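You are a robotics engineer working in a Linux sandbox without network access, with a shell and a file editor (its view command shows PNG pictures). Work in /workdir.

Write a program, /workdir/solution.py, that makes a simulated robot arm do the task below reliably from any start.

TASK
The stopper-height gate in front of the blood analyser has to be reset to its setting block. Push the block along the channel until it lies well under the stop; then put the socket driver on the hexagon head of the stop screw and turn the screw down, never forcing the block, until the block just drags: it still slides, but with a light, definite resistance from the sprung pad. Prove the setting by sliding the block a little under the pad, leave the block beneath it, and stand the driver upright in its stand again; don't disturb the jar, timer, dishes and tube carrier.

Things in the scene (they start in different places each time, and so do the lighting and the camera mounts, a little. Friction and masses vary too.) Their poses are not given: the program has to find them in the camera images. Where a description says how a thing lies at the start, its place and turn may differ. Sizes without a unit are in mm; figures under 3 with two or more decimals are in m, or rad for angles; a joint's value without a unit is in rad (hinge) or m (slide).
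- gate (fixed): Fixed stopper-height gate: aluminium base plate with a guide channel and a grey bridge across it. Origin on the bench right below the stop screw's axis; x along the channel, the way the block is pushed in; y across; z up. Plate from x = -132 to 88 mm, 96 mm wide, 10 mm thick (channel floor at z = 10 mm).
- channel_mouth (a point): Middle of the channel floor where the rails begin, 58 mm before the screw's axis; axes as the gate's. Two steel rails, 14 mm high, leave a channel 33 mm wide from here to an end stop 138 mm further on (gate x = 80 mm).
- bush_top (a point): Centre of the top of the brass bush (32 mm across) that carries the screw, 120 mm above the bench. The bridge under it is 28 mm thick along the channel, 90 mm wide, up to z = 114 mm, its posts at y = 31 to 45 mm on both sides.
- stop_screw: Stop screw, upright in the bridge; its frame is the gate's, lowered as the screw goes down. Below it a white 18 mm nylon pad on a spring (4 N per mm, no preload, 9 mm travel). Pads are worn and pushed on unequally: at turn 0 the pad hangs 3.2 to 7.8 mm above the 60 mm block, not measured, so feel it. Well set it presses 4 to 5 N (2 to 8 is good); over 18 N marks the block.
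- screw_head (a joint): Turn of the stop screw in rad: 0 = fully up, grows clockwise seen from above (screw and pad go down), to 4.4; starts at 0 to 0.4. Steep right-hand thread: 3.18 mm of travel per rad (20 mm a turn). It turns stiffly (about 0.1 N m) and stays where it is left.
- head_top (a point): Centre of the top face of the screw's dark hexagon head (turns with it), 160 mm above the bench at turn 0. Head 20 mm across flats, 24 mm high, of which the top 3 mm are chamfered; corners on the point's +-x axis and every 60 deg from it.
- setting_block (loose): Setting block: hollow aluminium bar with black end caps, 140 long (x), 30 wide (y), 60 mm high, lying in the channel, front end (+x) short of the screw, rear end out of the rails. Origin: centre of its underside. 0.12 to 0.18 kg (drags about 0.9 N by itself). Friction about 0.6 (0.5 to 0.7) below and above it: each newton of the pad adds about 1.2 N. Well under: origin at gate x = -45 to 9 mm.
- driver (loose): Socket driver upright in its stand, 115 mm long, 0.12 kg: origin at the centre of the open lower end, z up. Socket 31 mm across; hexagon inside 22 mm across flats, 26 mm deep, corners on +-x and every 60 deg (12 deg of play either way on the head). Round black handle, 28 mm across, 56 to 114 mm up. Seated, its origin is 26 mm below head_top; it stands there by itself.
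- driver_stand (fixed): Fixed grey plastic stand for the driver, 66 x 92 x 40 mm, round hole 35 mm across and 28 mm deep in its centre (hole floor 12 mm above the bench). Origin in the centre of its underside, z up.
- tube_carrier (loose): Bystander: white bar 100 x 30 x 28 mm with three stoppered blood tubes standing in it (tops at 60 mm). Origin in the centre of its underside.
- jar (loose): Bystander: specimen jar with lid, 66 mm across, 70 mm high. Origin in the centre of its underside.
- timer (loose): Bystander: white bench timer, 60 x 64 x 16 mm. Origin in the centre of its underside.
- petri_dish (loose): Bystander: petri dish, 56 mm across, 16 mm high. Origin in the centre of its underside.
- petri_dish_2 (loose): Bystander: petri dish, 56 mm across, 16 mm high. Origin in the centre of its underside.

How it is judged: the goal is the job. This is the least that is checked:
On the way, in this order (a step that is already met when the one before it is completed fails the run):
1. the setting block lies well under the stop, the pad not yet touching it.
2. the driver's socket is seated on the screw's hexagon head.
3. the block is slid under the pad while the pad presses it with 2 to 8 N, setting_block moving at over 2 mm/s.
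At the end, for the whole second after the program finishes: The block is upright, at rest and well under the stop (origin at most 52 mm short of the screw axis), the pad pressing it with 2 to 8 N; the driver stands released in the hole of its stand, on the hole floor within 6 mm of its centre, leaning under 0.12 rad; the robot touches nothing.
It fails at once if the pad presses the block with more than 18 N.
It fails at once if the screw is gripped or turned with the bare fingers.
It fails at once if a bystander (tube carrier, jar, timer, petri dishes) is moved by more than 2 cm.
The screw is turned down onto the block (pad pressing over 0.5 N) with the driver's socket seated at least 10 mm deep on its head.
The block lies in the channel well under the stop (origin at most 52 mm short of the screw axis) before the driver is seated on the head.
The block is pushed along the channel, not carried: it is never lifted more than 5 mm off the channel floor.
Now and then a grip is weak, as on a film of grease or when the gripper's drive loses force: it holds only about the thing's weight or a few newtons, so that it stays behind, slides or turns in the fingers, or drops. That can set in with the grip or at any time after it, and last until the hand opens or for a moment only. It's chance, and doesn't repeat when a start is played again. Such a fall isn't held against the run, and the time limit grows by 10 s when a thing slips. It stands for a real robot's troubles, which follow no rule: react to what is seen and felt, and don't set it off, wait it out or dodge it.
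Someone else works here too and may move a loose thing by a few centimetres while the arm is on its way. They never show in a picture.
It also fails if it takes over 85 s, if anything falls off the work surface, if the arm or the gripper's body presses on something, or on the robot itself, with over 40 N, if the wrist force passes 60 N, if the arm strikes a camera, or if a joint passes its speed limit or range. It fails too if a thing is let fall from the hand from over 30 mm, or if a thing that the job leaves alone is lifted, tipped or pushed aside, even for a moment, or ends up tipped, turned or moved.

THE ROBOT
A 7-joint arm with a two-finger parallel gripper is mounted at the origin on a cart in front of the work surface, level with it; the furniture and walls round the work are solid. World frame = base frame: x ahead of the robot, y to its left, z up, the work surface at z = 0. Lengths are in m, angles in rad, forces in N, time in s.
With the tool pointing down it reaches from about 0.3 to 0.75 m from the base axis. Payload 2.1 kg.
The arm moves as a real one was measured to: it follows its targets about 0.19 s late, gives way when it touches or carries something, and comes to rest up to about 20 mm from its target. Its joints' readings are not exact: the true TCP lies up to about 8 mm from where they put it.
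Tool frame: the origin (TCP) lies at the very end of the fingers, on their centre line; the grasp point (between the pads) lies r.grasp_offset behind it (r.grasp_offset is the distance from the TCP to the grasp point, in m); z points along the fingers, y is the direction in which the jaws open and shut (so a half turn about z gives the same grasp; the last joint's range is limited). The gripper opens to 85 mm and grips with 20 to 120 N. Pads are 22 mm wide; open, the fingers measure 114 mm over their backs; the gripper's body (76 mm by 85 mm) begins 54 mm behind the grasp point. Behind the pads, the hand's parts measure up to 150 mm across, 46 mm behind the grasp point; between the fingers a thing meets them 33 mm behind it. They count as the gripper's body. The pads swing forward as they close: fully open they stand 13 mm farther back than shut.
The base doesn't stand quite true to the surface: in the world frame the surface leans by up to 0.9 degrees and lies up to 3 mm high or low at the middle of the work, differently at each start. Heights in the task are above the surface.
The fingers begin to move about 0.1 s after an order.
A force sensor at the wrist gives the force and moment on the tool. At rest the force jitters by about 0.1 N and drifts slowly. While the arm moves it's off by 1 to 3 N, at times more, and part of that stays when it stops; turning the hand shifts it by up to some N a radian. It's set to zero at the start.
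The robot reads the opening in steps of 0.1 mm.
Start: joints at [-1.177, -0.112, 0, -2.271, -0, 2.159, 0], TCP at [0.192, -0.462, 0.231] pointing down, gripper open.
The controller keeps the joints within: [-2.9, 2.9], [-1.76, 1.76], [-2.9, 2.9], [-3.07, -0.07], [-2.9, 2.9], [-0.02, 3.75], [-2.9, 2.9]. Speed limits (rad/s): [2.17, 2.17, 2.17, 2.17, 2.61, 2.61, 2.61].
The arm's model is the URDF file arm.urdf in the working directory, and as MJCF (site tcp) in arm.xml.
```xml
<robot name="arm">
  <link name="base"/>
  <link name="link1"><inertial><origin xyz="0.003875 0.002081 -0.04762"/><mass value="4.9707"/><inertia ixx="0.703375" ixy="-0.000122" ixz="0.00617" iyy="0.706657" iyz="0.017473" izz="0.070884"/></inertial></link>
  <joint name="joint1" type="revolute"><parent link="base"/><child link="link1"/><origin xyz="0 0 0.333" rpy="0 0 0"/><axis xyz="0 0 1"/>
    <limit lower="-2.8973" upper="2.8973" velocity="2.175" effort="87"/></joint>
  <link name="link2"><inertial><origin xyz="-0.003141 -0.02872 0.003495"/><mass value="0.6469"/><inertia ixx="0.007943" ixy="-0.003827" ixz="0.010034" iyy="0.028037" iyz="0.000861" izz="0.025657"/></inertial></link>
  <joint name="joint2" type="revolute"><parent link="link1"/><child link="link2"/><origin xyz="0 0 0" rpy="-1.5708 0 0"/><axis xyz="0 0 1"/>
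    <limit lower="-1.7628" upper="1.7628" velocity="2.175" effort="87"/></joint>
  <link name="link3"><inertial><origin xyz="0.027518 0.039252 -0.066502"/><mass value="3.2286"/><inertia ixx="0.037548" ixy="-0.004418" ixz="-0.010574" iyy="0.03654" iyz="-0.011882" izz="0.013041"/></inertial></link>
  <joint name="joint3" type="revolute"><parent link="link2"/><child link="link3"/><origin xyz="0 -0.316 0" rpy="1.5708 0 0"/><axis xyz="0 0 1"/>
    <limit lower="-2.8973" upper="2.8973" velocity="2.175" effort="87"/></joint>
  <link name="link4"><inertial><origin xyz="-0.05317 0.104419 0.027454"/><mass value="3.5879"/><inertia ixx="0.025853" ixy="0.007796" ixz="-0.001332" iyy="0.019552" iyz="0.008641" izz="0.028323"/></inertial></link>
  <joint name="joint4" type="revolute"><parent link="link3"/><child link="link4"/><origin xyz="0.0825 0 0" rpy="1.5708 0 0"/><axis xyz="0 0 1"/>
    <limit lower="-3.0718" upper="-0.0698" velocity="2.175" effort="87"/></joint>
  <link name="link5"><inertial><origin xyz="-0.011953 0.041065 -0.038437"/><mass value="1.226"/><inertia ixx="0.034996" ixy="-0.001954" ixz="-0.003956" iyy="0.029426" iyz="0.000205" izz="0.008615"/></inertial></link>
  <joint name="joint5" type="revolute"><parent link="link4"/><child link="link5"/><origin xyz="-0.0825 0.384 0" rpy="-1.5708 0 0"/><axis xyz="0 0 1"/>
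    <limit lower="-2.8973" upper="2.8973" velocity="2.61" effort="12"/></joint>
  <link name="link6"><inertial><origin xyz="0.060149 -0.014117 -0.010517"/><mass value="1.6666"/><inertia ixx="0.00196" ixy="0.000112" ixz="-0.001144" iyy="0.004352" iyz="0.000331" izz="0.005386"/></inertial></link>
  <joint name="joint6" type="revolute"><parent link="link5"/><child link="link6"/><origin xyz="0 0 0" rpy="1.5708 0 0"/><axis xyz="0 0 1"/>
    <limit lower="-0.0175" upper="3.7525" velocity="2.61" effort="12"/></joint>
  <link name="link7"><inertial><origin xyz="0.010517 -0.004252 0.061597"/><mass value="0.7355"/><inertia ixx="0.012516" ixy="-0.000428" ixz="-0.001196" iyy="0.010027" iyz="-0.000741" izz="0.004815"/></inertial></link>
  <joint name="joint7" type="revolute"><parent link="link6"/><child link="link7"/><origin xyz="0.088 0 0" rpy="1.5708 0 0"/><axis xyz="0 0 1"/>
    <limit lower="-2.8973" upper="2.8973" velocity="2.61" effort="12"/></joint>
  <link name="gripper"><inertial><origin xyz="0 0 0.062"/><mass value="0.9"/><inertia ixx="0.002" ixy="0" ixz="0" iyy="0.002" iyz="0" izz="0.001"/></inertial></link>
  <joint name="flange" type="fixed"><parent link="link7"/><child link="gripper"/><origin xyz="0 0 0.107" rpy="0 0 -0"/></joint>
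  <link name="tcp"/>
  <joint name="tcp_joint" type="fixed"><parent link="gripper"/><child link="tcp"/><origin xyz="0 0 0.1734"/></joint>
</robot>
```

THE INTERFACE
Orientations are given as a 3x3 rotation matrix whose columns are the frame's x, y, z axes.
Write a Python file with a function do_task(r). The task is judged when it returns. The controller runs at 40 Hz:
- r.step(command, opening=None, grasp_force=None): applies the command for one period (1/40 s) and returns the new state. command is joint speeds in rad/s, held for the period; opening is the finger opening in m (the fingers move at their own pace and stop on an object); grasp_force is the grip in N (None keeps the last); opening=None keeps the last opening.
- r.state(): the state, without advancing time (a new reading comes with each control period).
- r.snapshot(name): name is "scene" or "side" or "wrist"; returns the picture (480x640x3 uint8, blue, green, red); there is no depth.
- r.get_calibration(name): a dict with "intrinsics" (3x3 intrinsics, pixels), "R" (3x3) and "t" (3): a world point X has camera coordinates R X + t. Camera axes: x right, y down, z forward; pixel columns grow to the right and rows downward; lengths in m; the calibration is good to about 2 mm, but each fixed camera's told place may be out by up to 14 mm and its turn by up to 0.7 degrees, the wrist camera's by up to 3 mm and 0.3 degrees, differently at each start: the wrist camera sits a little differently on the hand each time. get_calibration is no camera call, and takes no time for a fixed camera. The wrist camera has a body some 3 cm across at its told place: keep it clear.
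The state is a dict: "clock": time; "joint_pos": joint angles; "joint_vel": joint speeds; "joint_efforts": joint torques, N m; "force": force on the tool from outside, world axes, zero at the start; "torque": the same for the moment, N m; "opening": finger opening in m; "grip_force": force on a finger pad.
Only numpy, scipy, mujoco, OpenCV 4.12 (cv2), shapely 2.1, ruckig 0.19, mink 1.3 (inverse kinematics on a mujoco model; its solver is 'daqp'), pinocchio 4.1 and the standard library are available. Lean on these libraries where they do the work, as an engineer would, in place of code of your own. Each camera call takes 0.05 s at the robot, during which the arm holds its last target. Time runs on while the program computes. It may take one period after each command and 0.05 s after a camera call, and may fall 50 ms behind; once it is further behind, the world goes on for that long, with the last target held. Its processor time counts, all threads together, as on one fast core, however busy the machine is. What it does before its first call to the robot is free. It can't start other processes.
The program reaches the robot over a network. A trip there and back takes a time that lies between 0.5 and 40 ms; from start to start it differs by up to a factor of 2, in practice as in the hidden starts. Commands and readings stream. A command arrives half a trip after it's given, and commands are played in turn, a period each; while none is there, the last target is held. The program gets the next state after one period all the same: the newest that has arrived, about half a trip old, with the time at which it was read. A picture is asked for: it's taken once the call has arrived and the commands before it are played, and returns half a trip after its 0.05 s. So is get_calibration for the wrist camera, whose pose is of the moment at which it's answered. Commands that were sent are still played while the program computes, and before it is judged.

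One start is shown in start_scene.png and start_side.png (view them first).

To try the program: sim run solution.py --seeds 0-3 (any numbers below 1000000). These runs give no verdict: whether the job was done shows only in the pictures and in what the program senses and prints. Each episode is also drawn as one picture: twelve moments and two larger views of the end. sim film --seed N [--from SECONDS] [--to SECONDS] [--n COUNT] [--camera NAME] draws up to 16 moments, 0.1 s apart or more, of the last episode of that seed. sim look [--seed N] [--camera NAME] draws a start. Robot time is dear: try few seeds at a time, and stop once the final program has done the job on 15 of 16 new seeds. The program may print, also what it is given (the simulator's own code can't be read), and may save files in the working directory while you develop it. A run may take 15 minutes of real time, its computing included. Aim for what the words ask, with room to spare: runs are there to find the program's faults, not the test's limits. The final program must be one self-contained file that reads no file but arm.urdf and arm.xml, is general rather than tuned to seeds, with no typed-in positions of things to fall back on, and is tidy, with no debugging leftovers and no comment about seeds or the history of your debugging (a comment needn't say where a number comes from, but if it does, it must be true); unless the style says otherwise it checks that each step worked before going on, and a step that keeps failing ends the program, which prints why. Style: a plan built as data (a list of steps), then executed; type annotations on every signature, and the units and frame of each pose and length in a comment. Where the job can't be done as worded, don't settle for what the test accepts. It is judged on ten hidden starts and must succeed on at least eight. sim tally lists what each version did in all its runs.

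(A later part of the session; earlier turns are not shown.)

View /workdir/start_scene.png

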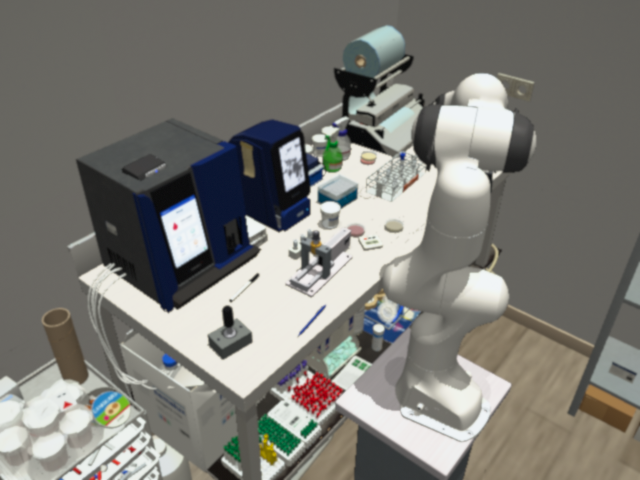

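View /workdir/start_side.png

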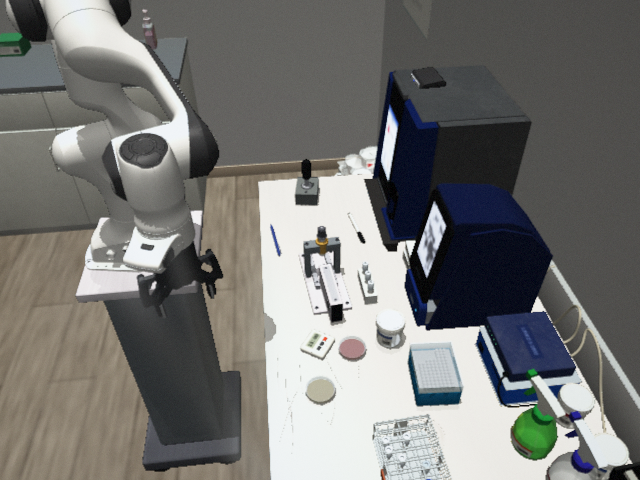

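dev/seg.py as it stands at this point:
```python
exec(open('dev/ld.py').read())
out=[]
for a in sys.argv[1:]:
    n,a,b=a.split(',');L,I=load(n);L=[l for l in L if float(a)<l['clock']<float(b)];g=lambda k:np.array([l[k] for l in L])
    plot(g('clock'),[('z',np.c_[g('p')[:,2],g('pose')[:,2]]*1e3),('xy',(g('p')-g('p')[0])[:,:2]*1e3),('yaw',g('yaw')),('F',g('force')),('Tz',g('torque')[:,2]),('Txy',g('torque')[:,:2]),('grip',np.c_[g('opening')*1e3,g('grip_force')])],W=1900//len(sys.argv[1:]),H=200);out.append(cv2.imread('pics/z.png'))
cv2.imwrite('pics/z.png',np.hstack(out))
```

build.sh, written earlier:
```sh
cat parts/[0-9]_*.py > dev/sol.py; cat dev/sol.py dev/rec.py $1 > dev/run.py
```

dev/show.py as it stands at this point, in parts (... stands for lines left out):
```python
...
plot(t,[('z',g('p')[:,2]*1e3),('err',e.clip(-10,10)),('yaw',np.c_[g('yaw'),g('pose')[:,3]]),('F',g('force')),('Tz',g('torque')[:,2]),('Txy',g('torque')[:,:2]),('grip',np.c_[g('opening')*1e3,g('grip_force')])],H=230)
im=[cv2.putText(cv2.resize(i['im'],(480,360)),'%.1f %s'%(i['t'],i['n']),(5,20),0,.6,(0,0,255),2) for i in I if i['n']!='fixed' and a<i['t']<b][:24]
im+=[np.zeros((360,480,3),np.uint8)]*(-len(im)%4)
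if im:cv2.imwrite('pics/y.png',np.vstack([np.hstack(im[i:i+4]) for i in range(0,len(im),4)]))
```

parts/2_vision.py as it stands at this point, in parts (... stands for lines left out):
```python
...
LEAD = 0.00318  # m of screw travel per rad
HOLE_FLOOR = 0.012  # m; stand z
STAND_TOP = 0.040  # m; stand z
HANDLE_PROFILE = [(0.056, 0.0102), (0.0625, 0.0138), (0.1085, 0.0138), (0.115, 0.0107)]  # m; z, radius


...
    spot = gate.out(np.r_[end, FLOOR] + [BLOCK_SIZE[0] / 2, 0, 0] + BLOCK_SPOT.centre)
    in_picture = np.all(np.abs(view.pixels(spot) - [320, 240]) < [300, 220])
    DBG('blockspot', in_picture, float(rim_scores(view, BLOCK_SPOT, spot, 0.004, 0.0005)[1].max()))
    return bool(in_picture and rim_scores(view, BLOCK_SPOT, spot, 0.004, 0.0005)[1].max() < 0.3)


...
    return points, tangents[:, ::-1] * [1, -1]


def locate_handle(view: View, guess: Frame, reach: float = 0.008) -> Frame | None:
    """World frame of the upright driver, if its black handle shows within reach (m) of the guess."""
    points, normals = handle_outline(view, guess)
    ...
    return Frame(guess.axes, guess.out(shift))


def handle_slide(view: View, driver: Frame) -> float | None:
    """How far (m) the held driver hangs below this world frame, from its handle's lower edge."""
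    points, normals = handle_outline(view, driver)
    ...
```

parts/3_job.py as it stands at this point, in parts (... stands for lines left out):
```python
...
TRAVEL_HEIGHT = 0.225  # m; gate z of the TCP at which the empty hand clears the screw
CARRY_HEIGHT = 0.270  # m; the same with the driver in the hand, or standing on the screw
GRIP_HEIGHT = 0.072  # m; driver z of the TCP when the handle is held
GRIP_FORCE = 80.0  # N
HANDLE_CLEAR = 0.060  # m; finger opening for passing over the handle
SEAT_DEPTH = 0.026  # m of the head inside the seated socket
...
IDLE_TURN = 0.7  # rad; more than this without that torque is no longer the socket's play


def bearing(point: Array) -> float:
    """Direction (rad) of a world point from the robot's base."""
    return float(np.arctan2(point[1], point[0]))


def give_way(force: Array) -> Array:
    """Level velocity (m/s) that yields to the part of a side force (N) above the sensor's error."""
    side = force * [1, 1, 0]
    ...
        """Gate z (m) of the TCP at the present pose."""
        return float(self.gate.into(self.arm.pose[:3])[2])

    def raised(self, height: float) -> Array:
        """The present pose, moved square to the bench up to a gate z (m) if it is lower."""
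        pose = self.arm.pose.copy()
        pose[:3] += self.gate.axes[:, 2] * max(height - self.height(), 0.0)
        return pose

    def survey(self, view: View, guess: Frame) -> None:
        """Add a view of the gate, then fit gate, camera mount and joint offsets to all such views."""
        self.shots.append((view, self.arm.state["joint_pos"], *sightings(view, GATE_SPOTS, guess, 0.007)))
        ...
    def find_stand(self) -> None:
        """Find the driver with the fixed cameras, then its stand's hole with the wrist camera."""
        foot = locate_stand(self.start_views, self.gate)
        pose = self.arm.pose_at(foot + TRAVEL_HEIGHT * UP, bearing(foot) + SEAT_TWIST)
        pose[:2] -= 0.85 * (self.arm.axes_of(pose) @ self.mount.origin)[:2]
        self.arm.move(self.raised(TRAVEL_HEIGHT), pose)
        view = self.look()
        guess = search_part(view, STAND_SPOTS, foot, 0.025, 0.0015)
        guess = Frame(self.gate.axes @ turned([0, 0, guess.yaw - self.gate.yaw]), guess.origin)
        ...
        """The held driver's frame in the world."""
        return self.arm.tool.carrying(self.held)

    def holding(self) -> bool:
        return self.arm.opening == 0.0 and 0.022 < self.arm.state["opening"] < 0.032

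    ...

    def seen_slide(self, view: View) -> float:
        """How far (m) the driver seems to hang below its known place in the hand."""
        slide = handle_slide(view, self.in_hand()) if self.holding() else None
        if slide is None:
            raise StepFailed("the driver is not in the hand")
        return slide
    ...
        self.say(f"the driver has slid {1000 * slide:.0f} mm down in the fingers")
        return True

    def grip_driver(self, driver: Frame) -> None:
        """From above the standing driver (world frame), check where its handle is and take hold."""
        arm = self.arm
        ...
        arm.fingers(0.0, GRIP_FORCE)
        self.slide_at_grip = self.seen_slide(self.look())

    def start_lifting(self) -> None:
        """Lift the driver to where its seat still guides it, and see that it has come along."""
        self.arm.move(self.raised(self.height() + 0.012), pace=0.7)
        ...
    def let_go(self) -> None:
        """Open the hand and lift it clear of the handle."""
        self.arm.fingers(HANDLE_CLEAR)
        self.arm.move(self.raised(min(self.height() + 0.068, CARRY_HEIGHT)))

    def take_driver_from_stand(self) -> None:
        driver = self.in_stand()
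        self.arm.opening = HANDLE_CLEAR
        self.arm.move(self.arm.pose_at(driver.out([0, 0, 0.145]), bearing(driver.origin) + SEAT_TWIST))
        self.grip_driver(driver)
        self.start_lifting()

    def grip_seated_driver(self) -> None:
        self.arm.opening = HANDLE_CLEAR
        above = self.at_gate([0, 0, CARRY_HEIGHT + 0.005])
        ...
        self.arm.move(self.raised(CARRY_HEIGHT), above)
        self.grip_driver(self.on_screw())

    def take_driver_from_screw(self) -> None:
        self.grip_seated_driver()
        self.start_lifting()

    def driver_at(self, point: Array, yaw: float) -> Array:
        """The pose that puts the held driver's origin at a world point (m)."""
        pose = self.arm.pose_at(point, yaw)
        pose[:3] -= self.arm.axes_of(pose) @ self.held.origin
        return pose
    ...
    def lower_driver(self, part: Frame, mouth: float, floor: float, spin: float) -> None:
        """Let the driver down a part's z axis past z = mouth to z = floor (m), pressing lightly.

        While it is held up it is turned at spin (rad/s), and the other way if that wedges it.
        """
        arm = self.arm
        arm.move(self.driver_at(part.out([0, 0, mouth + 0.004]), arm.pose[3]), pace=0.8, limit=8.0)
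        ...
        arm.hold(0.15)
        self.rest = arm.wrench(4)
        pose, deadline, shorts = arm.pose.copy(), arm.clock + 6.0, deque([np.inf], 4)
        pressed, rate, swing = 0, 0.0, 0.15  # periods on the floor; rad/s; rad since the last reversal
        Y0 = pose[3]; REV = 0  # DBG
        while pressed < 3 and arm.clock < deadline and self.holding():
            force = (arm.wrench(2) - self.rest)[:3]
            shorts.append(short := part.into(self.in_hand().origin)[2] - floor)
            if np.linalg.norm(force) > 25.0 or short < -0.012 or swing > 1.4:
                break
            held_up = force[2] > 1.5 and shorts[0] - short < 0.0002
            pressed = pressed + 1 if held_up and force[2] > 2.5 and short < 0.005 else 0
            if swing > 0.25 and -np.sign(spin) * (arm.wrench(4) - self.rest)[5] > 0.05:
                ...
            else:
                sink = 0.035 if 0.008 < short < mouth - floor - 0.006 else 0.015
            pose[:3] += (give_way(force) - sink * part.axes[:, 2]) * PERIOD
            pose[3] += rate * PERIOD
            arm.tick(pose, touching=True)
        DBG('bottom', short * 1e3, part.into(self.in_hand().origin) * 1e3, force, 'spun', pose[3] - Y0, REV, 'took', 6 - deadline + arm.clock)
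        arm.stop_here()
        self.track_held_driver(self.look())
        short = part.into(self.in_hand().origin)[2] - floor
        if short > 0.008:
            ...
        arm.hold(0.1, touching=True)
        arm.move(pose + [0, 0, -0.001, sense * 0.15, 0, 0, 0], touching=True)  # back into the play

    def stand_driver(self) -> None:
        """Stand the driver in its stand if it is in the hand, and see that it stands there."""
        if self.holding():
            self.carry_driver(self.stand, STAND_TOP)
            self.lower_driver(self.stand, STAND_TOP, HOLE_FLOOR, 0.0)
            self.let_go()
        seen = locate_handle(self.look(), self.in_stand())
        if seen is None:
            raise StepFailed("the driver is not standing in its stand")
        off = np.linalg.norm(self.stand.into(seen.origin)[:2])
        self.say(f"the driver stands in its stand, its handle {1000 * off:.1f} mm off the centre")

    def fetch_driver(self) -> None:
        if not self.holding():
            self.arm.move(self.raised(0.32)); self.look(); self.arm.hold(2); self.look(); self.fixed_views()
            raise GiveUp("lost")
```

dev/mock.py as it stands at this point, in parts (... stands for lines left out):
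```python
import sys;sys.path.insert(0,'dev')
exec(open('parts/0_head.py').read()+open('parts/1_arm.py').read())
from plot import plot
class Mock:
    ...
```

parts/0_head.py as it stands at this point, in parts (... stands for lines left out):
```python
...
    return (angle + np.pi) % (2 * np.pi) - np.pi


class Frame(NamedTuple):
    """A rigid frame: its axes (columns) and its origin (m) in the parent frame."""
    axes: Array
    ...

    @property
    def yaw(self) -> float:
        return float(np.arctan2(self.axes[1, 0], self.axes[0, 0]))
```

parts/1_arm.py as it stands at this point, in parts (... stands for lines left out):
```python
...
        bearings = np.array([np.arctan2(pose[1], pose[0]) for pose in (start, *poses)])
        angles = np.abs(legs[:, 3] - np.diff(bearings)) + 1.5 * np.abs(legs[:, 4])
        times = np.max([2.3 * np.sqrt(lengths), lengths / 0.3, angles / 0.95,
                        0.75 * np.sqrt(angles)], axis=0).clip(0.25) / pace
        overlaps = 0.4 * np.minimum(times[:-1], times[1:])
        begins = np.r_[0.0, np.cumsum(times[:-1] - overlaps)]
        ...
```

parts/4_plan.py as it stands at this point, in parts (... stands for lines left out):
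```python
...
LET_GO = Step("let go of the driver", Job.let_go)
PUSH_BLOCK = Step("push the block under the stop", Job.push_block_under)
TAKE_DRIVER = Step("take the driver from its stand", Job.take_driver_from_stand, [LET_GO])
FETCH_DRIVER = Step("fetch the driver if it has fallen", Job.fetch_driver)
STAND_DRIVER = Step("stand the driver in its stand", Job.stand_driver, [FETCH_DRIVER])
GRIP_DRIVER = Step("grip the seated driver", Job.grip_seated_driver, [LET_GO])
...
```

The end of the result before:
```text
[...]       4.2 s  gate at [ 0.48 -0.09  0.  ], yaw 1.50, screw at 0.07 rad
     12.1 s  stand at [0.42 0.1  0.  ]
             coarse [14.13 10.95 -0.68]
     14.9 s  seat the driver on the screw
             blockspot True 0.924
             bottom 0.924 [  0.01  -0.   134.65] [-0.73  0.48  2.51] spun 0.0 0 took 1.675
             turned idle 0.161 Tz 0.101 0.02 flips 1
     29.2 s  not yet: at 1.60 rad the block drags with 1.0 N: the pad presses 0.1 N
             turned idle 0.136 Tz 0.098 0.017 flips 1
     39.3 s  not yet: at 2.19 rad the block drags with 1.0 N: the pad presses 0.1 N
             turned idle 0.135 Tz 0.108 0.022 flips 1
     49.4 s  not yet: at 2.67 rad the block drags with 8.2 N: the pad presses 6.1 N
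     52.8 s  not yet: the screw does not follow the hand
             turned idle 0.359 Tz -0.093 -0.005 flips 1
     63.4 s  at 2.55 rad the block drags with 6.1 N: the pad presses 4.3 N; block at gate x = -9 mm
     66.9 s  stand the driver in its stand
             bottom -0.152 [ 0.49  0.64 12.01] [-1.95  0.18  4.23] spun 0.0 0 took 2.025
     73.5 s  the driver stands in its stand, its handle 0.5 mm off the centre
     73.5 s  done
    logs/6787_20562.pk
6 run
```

```bash
cd /workdir; python3 dev/seg.py 2187,44,47.2 6684,18.3,22.8 6787,51.5,53.5; python3 - <<'E'
exec(open('dev/ld.py').read())
L,I=load('2187');out=[]
for i in I:
    if 43<i['t']<50 and .02<i['opening']<.03:out.append(cv2.resize((255*(i['im'][200:480,130:350]/255.)**.5).astype(np.uint8),None,fx=2.2,fy=2.2))
cv2.imwrite('pics/y.png',np.hstack(out))
E
```

View /workdir/pics/z.png

View /workdir/pics/y.png

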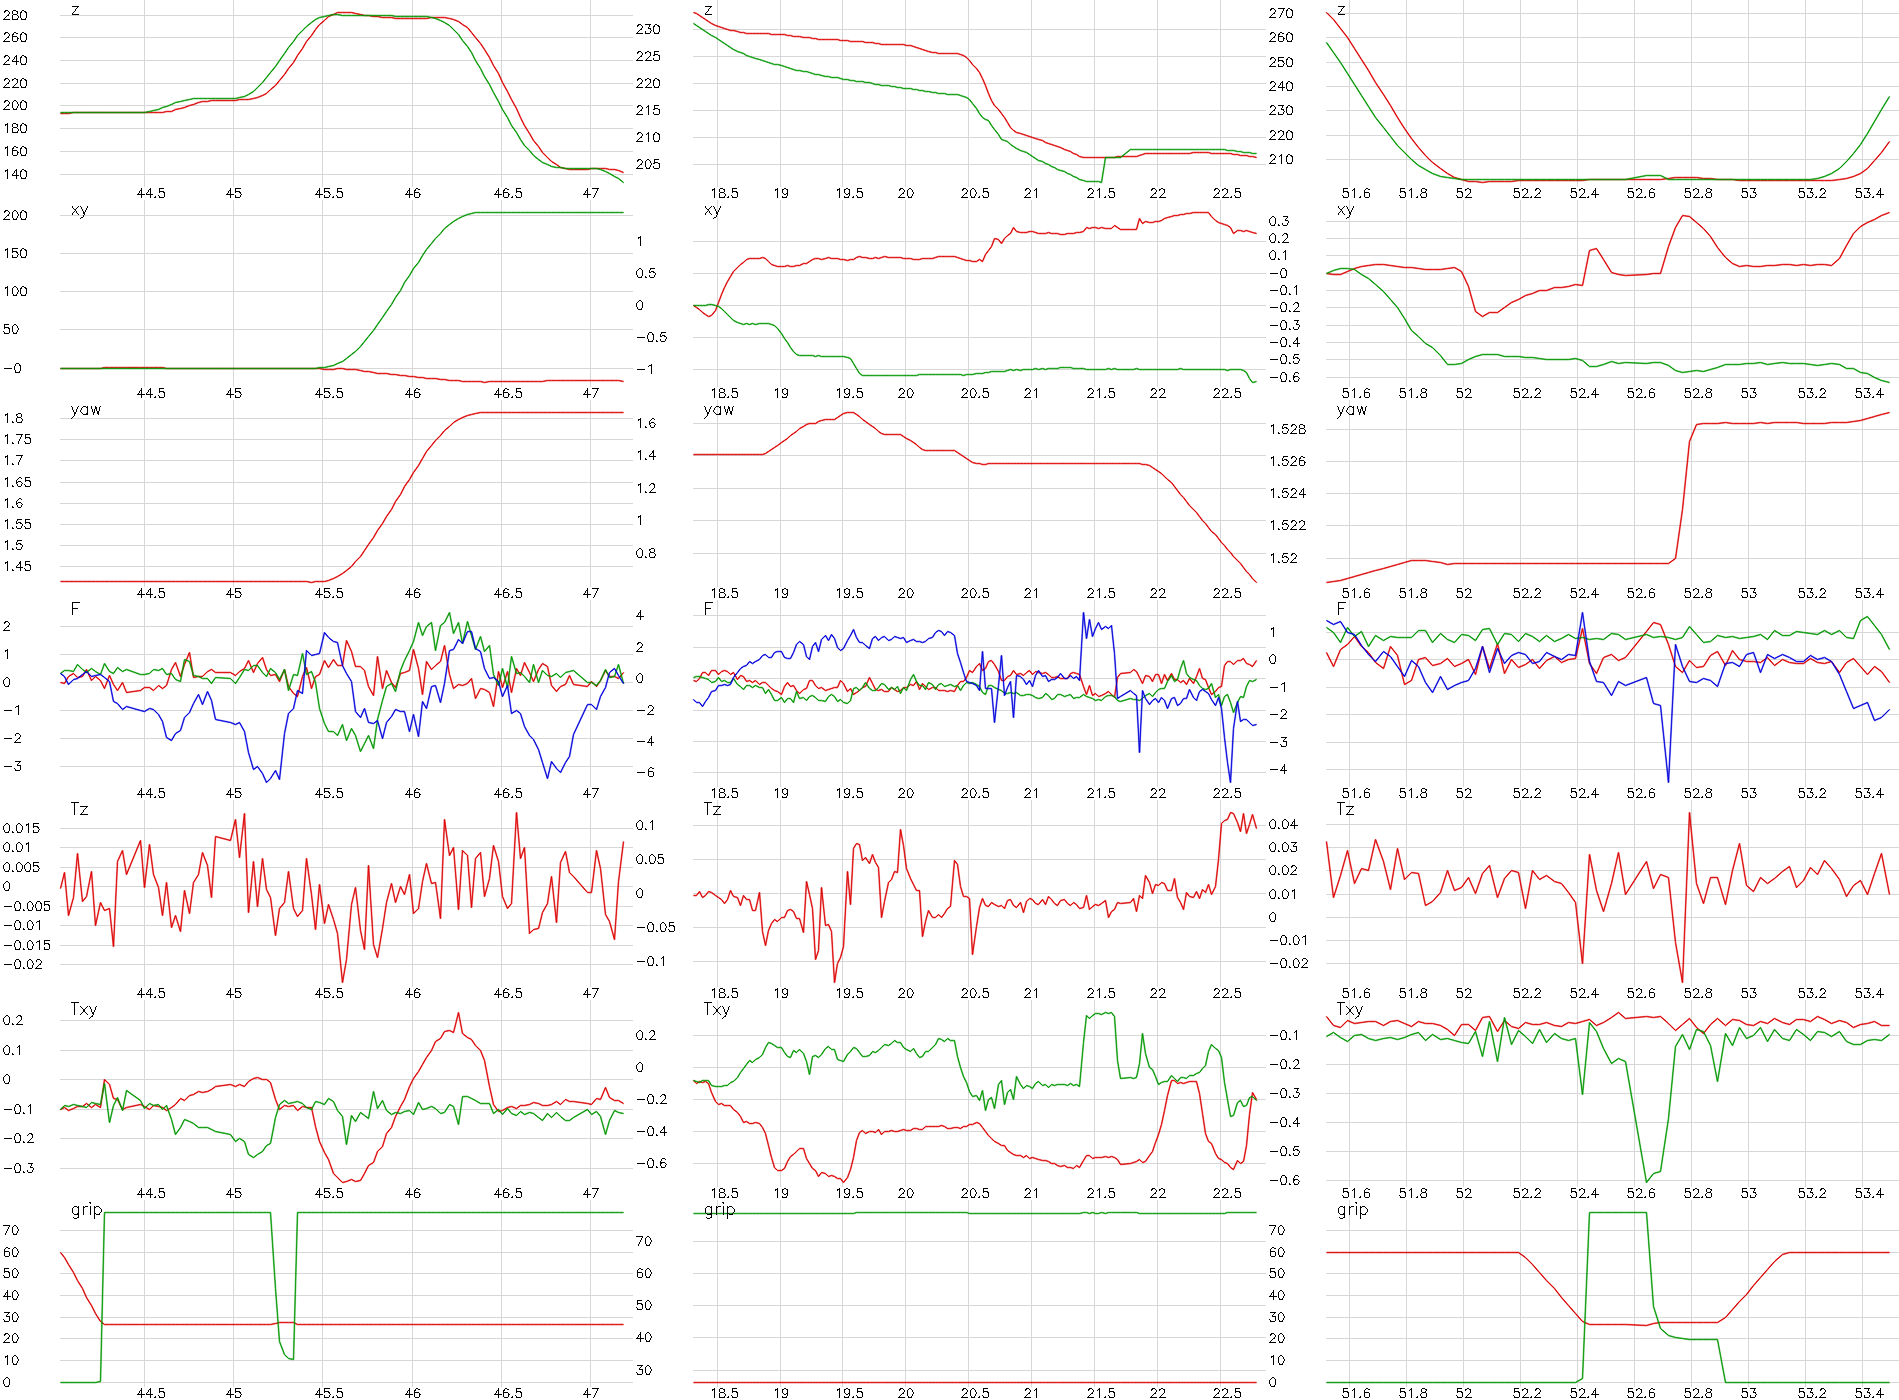

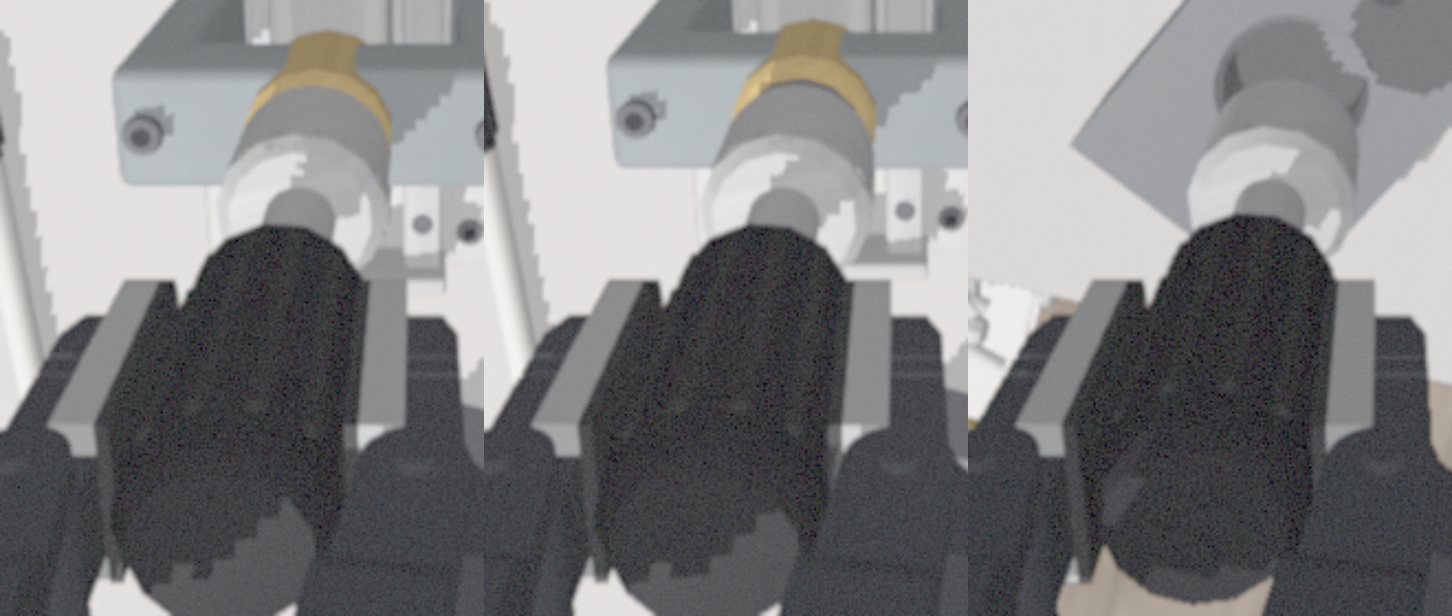

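```bash
cd /workdir; python3 - <<'E'
s=open('parts/2_vision.py').read()
a=s.index("def locate_handle");b=s.index("def handle_slide")
s=s[:a]+'''def match_handle(view: View, guess: Frame, reach: float, spacing: float) -> tuple[float, Frame]:
    """Score (up to 1) and world frame of the level shift of a driver that best outlines a dark shape."""
    points, normals = handle_outline(view, guess)
    shifts = grid(reach, spacing).reshape(-1, 1, 3)
    pixels = view.pixels(guess.out(points) + shifts)
    rises = sample(view.shade, pixels + 3 * normals) - sample(view.shade, pixels - 3 * normals)
    scores = np.tanh(rises / 0.5).mean(axis=1)
    return float(scores.max()), Frame(guess.axes, guess.origin + shifts[scores.argmax(), 0])


def locate_handle(view: View, guess: Frame, reach: float = 0.008) -> Frame | None:
    """The driver's frame in the world, if its black handle shows within reach (m) of the guess."""
    guess = match_handle(view, guess, reach, 0.001)[1]
    points, normals = handle_outline(view, guess)
    points = guess.out(points)
    pixels, steps = view.pixels(points), np.linspace(-4, 4, 33)
    profiles = sample(view.shade, pixels[:, None] + steps[:, None] * normals[:, None])
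    edges = pixels + steps[np.gradient(np.exp(profiles), axis=1).argmax(axis=1), None] * normals
    clear = profiles[:, -4] - profiles[:, 3] > 0.15
    if clear.mean() < 0.5:
        return None
    shift, misses = fit(lambda x: ((view.pixels(points + x) - edges) * normals).sum(axis=1)[clear],
                        [0.003, 0.003, 0.0001])
    DBG(' handle fit', (np.abs(misses) < 1.5).sum() / 60)
    if (np.abs(misses) < 1.5).sum() < 0.5 * len(points):
        return None
    return Frame(guess.axes, guess.origin + shift)


def dark_places(view: View, around: Array, reach: float, count: int) -> Array:
    """The darkest handle-wide patches within reach of a world point, as world points (m) level with it."""
    points = around + grid(reach, 0.002)
    shade = cv2.dilate(view.shade_at(points), cv2.getStructuringElement(cv2.MORPH_ELLIPSE, (9, 9)))
    depth = cv2.GaussianBlur(cv2.morphologyEx(shade, cv2.MORPH_BLACKHAT, np.ones((25, 25))), None, 4.0)
    peaks = (depth == cv2.dilate(depth, np.ones((21, 21)))) & (depth > 0.1) & within_reach(points)
    return points[peaks][np.argsort(-depth[peaks])[:count]]


def lying(middle: Array, heading: float) -> Frame:
    """World frame of a driver lying with its handle's middle (m) here and its socket this way (rad)."""
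    axes = turned([0, 0, heading]) @ turned([0, -np.pi / 2, 0])
    return Frame(axes, middle - HANDLE_MIDDLE * axes[:, 2])


def locate_fallen_driver(view: View, places: Array, ground: Callable[[Array], float]) -> Frame | None:
    """World frame of a driver that lies or stands at one of these world points (m).

    ground gives the world z (m) of the surface under a world point.
    """
    def best(guesses: list[Frame], reach: float, spacing: float) -> tuple[float, Frame]:
        return max((match_handle(view, guess, reach, spacing) for guess in guesses), key=lambda m: m[0])

    def resting(place: Array, height: float) -> Array:
        return view.point(view.pixels(place), ground(view.point(view.pixels(place), height)) + height)

    def socket_contrast(driver: Frame) -> float:
        sides = np.array([[0, y, z] for y in (-0.0155, 0.0155) for z in np.linspace(0.003, 0.028, 6)])
        return float(np.abs(edge_rise(view, driver.out(sides), 0.0015 * driver.axes[:, 1])).mean())

    guesses = [lying(resting(place, HANDLE_RADIUS), heading)
               for place in places for heading in np.arange(12) * np.pi / 12]
    guesses += [Frame(np.eye(3), resting(place, HANDLE_MIDDLE) - [0, 0, HANDLE_MIDDLE]) for place in places]
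    if not guesses:
        return None
    score, driver = best(guesses, 0.016, 0.002)
    if driver.axes[2, 2] < 0.5:
        middle, heading = driver.out([0, 0, HANDLE_MIDDLE]), bearing(-driver.axes[:, 2])
        score, driver = best([lying(middle, heading + turn) for turn in np.linspace(-0.2, 0.2, 11)], 0.004, 0.001)
        reverse = lying(driver.out([0, 0, HANDLE_MIDDLE]), bearing(driver.axes[:, 2]))
        DBG('socket', socket_contrast(driver), socket_contrast(reverse))
        driver = max(driver, reverse, key=socket_contrast)
    DBG('fallen', score, driver.origin, driver.axes[:, 2])
    return locate_handle(view, driver, 0.003) if score > 0.55 else None


'''+s[b:]
s=s.replace("HANDLE_PROFILE =","HANDLE_MIDDLE = 0.085  # m; driver z\nHANDLE_RADIUS = 0.014  # m\nHANDLE_PROFILE =").replace("[1].max() < 0.3)","[1].max() < 0.4)")
open('parts/2_vision.py','w').write(s)
s=open('parts/3_job.py').read()
a=s.index("def bearing");b=s.index("def give_way");fn=s[a:b];s=s[:a]+s[b:]
h=open('parts/0_head.py').read().replace("class Frame(",'''def bearing(vector: Array) -> float:
    """Direction (rad) of a world vector seen from above; for a point, from the robot's base."""
    return float(np.arctan2(vector[1], vector[0]))


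class Frame(''').replace("float(np.arctan2(self.axes[1, 0], self.axes[0, 0]))","bearing(self.axes[:, 0])");open('parts/0_head.py','w').write(h)
s=s.replace("shorts[0] - short < 0.0002","shorts[0] - short < 0.00035")
s=s.replace('''origin at a world point (m)."""
        pose = self.arm.pose_at(point, yaw)''','''origin at a world point (m), upright."""
        pose = self.arm.pose_at(point, yaw, self.held_lean())''')
s=s.replace("    def holding(",'''    def held_lean(self) -> float:
        """The lean (rad) of the hand at which the held driver is upright."""
        return float(np.arctan2(self.held.axes[0, 2], -self.held.axes[2, 2]))

    def holding(''')
s=s.replace('''        slide = handle_slide(view, self.in_hand()) if self.holding() else None
        if slide is None:''','''        slide = handle_slide(view, self.in_hand()) if abs(self.held_lean()) < 0.5 else 0.0
        if slide is None or not self.holding():''')
a=s.index("    def grip_driver");b=s.index("    def start_lifting")
s=s[:a]+'''    def close_on(self, driver: Frame, pose: Array) -> None:
        """Go to a pose and close the fingers on the driver (world frame)."""
        arm = self.arm
        arm.move(pose, pace=0.8, limit=8.0)
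        arm.settle()
        arm.opening = 0.0
        arm.hold(0.2)
        self.held, self.rest = arm.tool.relating(driver), arm.wrench(5)
        self.held.origin[1] = 0.0  # the jaws centre it
        arm.fingers(0.0, GRIP_FORCE)
        self.slide_at_grip = self.seen_slide(self.look())

    def look_down_on(self, driver: Frame) -> Frame | None:
        """Hover over where the upright driver (world frame) should be; return it as seen there."""
        above = self.arm.pose_at(driver.out([0, 0, HOVER_HEIGHT]), bearing(driver.origin) + SEAT_TWIST)
        far = np.linalg.norm((above - self.arm.pose)[:2]) > 0.1
        clear = max(self.gate.into(above[:3])[2], CARRY_HEIGHT if far else 0.0)
        self.arm.opening = HANDLE_CLEAR
        self.arm.move(self.raised(clear), self.raised(clear, above), above)
        return locate_handle(self.look(), driver)

    def grip_driver(self, driver: Frame) -> None:
        """Take hold of the upright driver (world frame) from above."""
        seen = self.look_down_on(driver)
        DBG('handle', seen and (seen.origin - driver.origin) * 1e3)
        if seen is None:
            raise StepFailed("the driver's handle is not where it should be")
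        self.close_on(seen, self.arm.pose_at(seen.out([0, 0, GRIP_HEIGHT]), self.arm.pose[3]))

'''+s[b:]
a=s.index("    def take_driver_from_stand");b=s.index("    def take_driver_from_screw")
s=s[:a]+'''    def take_driver_from_stand(self) -> None:
        self.grip_driver(self.in_stand())
        self.start_lifting()

    def grip_seated_driver(self) -> None:
        self.grip_driver(self.on_screw())

'''+s[b:]
a=s.index("    def raised(");b=s.index("    def survey")
s=s[:a]+'''    def raised(self, height: float, pose: Array | None = None) -> Array:
        """A pose (the present one if none), moved up to a gate z (m) if it is lower."""
        pose = np.array(self.arm.pose if pose is None else pose)
        pose[:3] += self.gate.axes[:, 2] * max(height - self.gate.into(pose[:3])[2], 0.0)
        return pose

'''+s[b:]
s=s.replace("GRIP_FORCE = ","HOVER_HEIGHT = 0.145  # m; driver z of the TCP when the hand is clear above it\nPICK_LEAN = 0.25  # rad; the hand's lean for picking up a lying driver\nGRIP_FORCE = ",1)
s=s.replace("""        self.arm.move(self.raised(min(self.height() + 0.068, CARRY_HEIGHT)))""","""        self.arm.move(self.raised(min(self.height() + HOVER_HEIGHT - GRIP_HEIGHT, CARRY_HEIGHT)))""")
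s=s.replace('''        While it is held up it is turned at spin (rad/s), and the other way if that wedges it.
''','''        While it is held up it is turned at spin (rad/s), and the other way if that wedges it;
        if that is not enough it is also circled round ever wider.
''').replace("""        pressed, rate, swing = 0, 0.0, 0.15  # periods on the floor; rad/s; rad since the last reversal
""","""        pressed, rate, swing = 0, 0.0, 0.15  # periods on the floor; rad/s; rad since the last reversal
        circling = -2.0 if spin else -0.3  # s
""").replace("""            pose[3] += rate * PERIOD
            arm.tick(pose, touching=True)
""","""            pose[3] += rate * PERIOD
            circling += PERIOD * (held_up and short > mouth - floor - 0.006)
            aside = 0.003 * max(circling, 0.0) * ring(np.array(6.0 * circling))
            arm.tick(pose + np.pad(aside, (0, 4)), touching=True)
""")
s=s[:s.index("    def stand_driver")]+'''    def stand_driver(self) -> None:
        """Stand the driver in its stand if it is in the hand, and see that it stands there."""
        if self.holding():
            self.carry_driver(self.stand, STAND_TOP)
            self.lower_driver(self.stand, STAND_TOP, HOLE_FLOOR, 0.0)
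            self.let_go()
        seen = self.look_down_on(self.in_stand())
        if seen is None:
            raise StepFailed("the driver is not standing in its stand")
        off = np.linalg.norm(self.stand.into(seen.origin)[:2])
        self.say(f"the driver stands in its stand, its handle {1000 * off:.1f} mm off the centre")

    def ground(self, point: Array) -> float:
        """World z (m) of the surface under a world point: stand, gate plate or bench."""
        x, y, _ = self.gate.into(point)
        on_stand = np.all(np.abs(self.stand.into(point)[:2]) < [0.033, 0.046])
        on_plate = -0.132 < x < 0.088 and abs(y) < 0.048
        return float(self.gate.out([x, y, STAND_TOP if on_stand else FLOOR * on_plate])[2])

    def search_for_driver(self) -> Frame:
        """World frame of the lost driver: in its stand, on the screw, or near the way between them."""
        middle = (self.gate.origin + self.stand.origin) / 2
        perched = Frame(self.gate.axes, self.on_screw().out([0, 0, SEAT_DEPTH - 0.003]))
        for twist in (0.0, 1.4, -1.4):
            self.arm.move(self.raised(0.33), self.arm.pose_at(middle + 0.33 * UP, bearing(middle) + twist))
            view = self.look()
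            matches = [match_handle(view, guess, 0.005, 0.001) for guess in (self.in_stand(), self.on_screw(), perched)]
            DBG('known', [round(m[0], 2) for m in matches])
            score, driver = max(matches, key=lambda match: match[0])
            if score > 0.6:
                return driver
            rough = locate_fallen_driver(view, dark_places(view, middle, 0.3, 5), self.ground)
            if rough is not None:
                handle = rough.out([0, 0, HANDLE_MIDDLE])
                self.arm.move(self.camera_over(handle, CARRY_HEIGHT))
                view = self.look()
                driver = locate_fallen_driver(view, dark_places(view, handle, 0.08, 2), self.ground)
                if driver is not None:
                    return driver
        raise StepFailed("the driver is nowhere to be seen")

    def fetch_driver(self) -> None:
        """Take hold of the driver again if it has left the hand, unless it has fallen into its stand."""
        if self.holding():
            return
        self.arm.opening = HANDLE_CLEAR
        driver = self.search_for_driver()
        if np.linalg.norm(driver.origin - self.in_stand().origin) < 0.008:
            return
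        if driver.axes[2, 2] > 0.5:
            self.grip_driver(Frame(self.gate.axes, driver.origin))
            return
        driver = Frame(turned([*self.arm.slope, 0]) @ driver.axes, driver.origin)
        handle, backwards = driver.out([0, 0, HANDLE_MIDDLE]), driver.axes[:, 2]
        hand = self.gate.into(handle + np.outer([0.0, 0.06, 0.12], backwards))
        if np.any((np.abs(hand[:, 0]) < 0.055) & (np.abs(hand[:, 1]) < 0.085)):
            raise GiveUp("the fallen driver lies too close to the bridge to be picked up")
        yaw = bearing(handle) + np.clip(wrapped(bearing(-backwards) - bearing(handle)), -2.7, 2.7)
        tip = handle - 0.012 * (np.cos(PICK_LEAN) * UP + np.sin(PICK_LEAN) * backwards)
        pose = self.arm.pose_at(tip, yaw, PICK_LEAN)
        self.arm.move(self.raised(CARRY_HEIGHT, pose), self.raised(0.06, pose))
        self.close_on(driver, pose)


'''
s=s.replace("""        pose = self.arm.pose_at(foot + TRAVEL_HEIGHT * UP, bearing(foot) + SEAT_TWIST)
        pose[:2] -= 0.85 * (self.arm.axes_of(pose) @ self.mount.origin)[:2]
        self.arm.move(self.raised(TRAVEL_HEIGHT), pose)
""","""        self.arm.move(self.raised(TRAVEL_HEIGHT), self.camera_over(foot, TRAVEL_HEIGHT))
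""").replace("    def survey(",'''    def camera_over(self, point: Array, height: float) -> Array:
        """The pose at a gate z (m) that has the wrist camera nearly straight above a world point."""
        pose = self.raised(height, self.arm.pose_at(point, bearing(point) + SEAT_TWIST))
        pose[:2] -= 0.85 * (self.arm.axes_of(pose) @ self.mount.origin)[:2]
        return pose

    def survey(''')
open('parts/3_job.py','w').write(s)
s=open('parts/1_arm.py').read()
s=s.replace(".clip(0.25) / pace",".clip(PERIOD) / pace")
open('parts/1_arm.py','w').write(s)
s=open('parts/4_plan.py').read()
s=s.replace("Job.fetch_driver)","Job.fetch_driver, [LET_GO])")
open('parts/4_plan.py','w').write(s)
E
sh dev/build.sh; python3 - <<'E'
exec(open('dev/ld.py').read())
class R:
    def state(s):return dict(joint_pos=START_JOINTS)
a=Arm(R())
for P in ([.39,.1],[.41,.22],[.55,.1],[.55,.22]):
  for tw0 in (-2.7,0,2.7):
    q=START_JOINTS;Q=[];b=bearing(P);p0=a.pose
    for k,p1 in enumerate((a.pose_at([*P,.285],b+tw0,.25),a.pose_at([*P,.0],b+tw0,.25),a.pose_at([*P,.285],b+tw0,.25),a.pose_at([*P,.3],b+1.4,-1.32),a.pose_at([*P,.095],b+1.4,-1.32))):
        for u in np.linspace(0,1,100):q=a._inverse(p0+(p1-p0)*u,q);Q.append(q)
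        p0=p1
    Q=np.array(Q);print(P,tw0,np.minimum(Q-JOINT_LOW,JOINT_HIGH-Q).min(0),np.abs(np.diff(Q[300:400],axis=0)).max()*99,q,a.data.body('link5').xpos)
E
```

```text
[0.39, 0.1] -2.7 [ 1.66  1.01  2.84  0.3   1.99  1.02 -0.05] 5.817707537843944 [ 0.8   0.58  0.   -2.1  -0.82  1.51 -0.34] [0.34 0.35 0.24]
[0.39, 0.1] 0 [1.66 0.85 2.84 0.08 1.99 0.36 2.22] 1.8521862535287854 [ 0.8   0.58  0.   -2.1  -0.82  1.51 -0.34] [0.34 0.35 0.24]
[0.39, 0.1] 2.7 [ 1.66  1.03  2.84  0.32  1.98  1.17 -0.05] 3.318380945083338 [ 0.8   0.58  0.   -2.1  -0.82  1.51 -0.34] [0.34 0.35 0.24]
[0.41, 0.22] -2.7 [ 1.66  0.95  2.84  0.25  1.93  0.91 -0.02] 5.722046750638275 [ 0.99  0.69  0.   -1.9  -0.87  1.47 -0.43] [0.3  0.45 0.24]
[0.41, 0.22] 0 [1.66 0.83 2.84 0.17 1.93 0.47 2.15] 2.0802731982971383 [ 0.99  0.69  0.   -1.9  -0.87  1.47 -0.43] [0.3  0.45 0.24]
[0.41, 0.22] 2.7 [ 1.66  0.96  2.84  0.26  1.93  1.2  -0.02] 3.2864504047715437 [ 0.99  0.69  0.   -1.9  -0.87  1.47 -0.43] [0.3  0.45 0.24]
[0.55, 0.1] -2.7 [-184.63 -229.99    2.84 -111.4   -71.93  -53.72 -361.82] 32120.373675734805 [104.31 231.09  -0.   -99.87 -10.44 -30.25 332.12] [0.48 0.36 0.22]
[0.55, 0.1] 0 [1.66 0.82 2.84 0.4  1.85 0.62 2.02] 2.33809709154622 [ 0.62  0.88  0.   -1.54 -0.94  1.39 -0.58] [0.5  0.35 0.24]
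[0.55, 0.1] 2.7 [1.66 0.82 2.84 0.45 1.85 1.18 0.01] 3.180143621910654 [ 0.62  0.88  0.   -1.54 -0.94  1.39 -0.58] [0.5  0.35 0.24]
[0.55, 0.22] -2.7 [ -497.17  -599.64     2.84  -519.31 -3297.66  -684.51 -1789.52] 188995.2699026981 [ -483.01   409.38    -0.     187.11 -3236.81   667.38   615.1 ] [0.45 0.46 0.23]
[0.55, 0.22] 0 [1.66 0.73 2.84 0.33 1.82 0.68 1.96] 2.41358231858064 [ 0.8   0.97 -0.   -1.38 -0.97  1.36 -0.65] [0.45 0.46 0.23]
[0.55, 0.22] 2.7 [1.66 0.73 2.84 0.38 1.82 1.16 0.02] 3.1208116525135194 [ 0.8   0.97 -0.   -1.38 -0.97  1.36 -0.65] [0.45 0.46 0.23]
```

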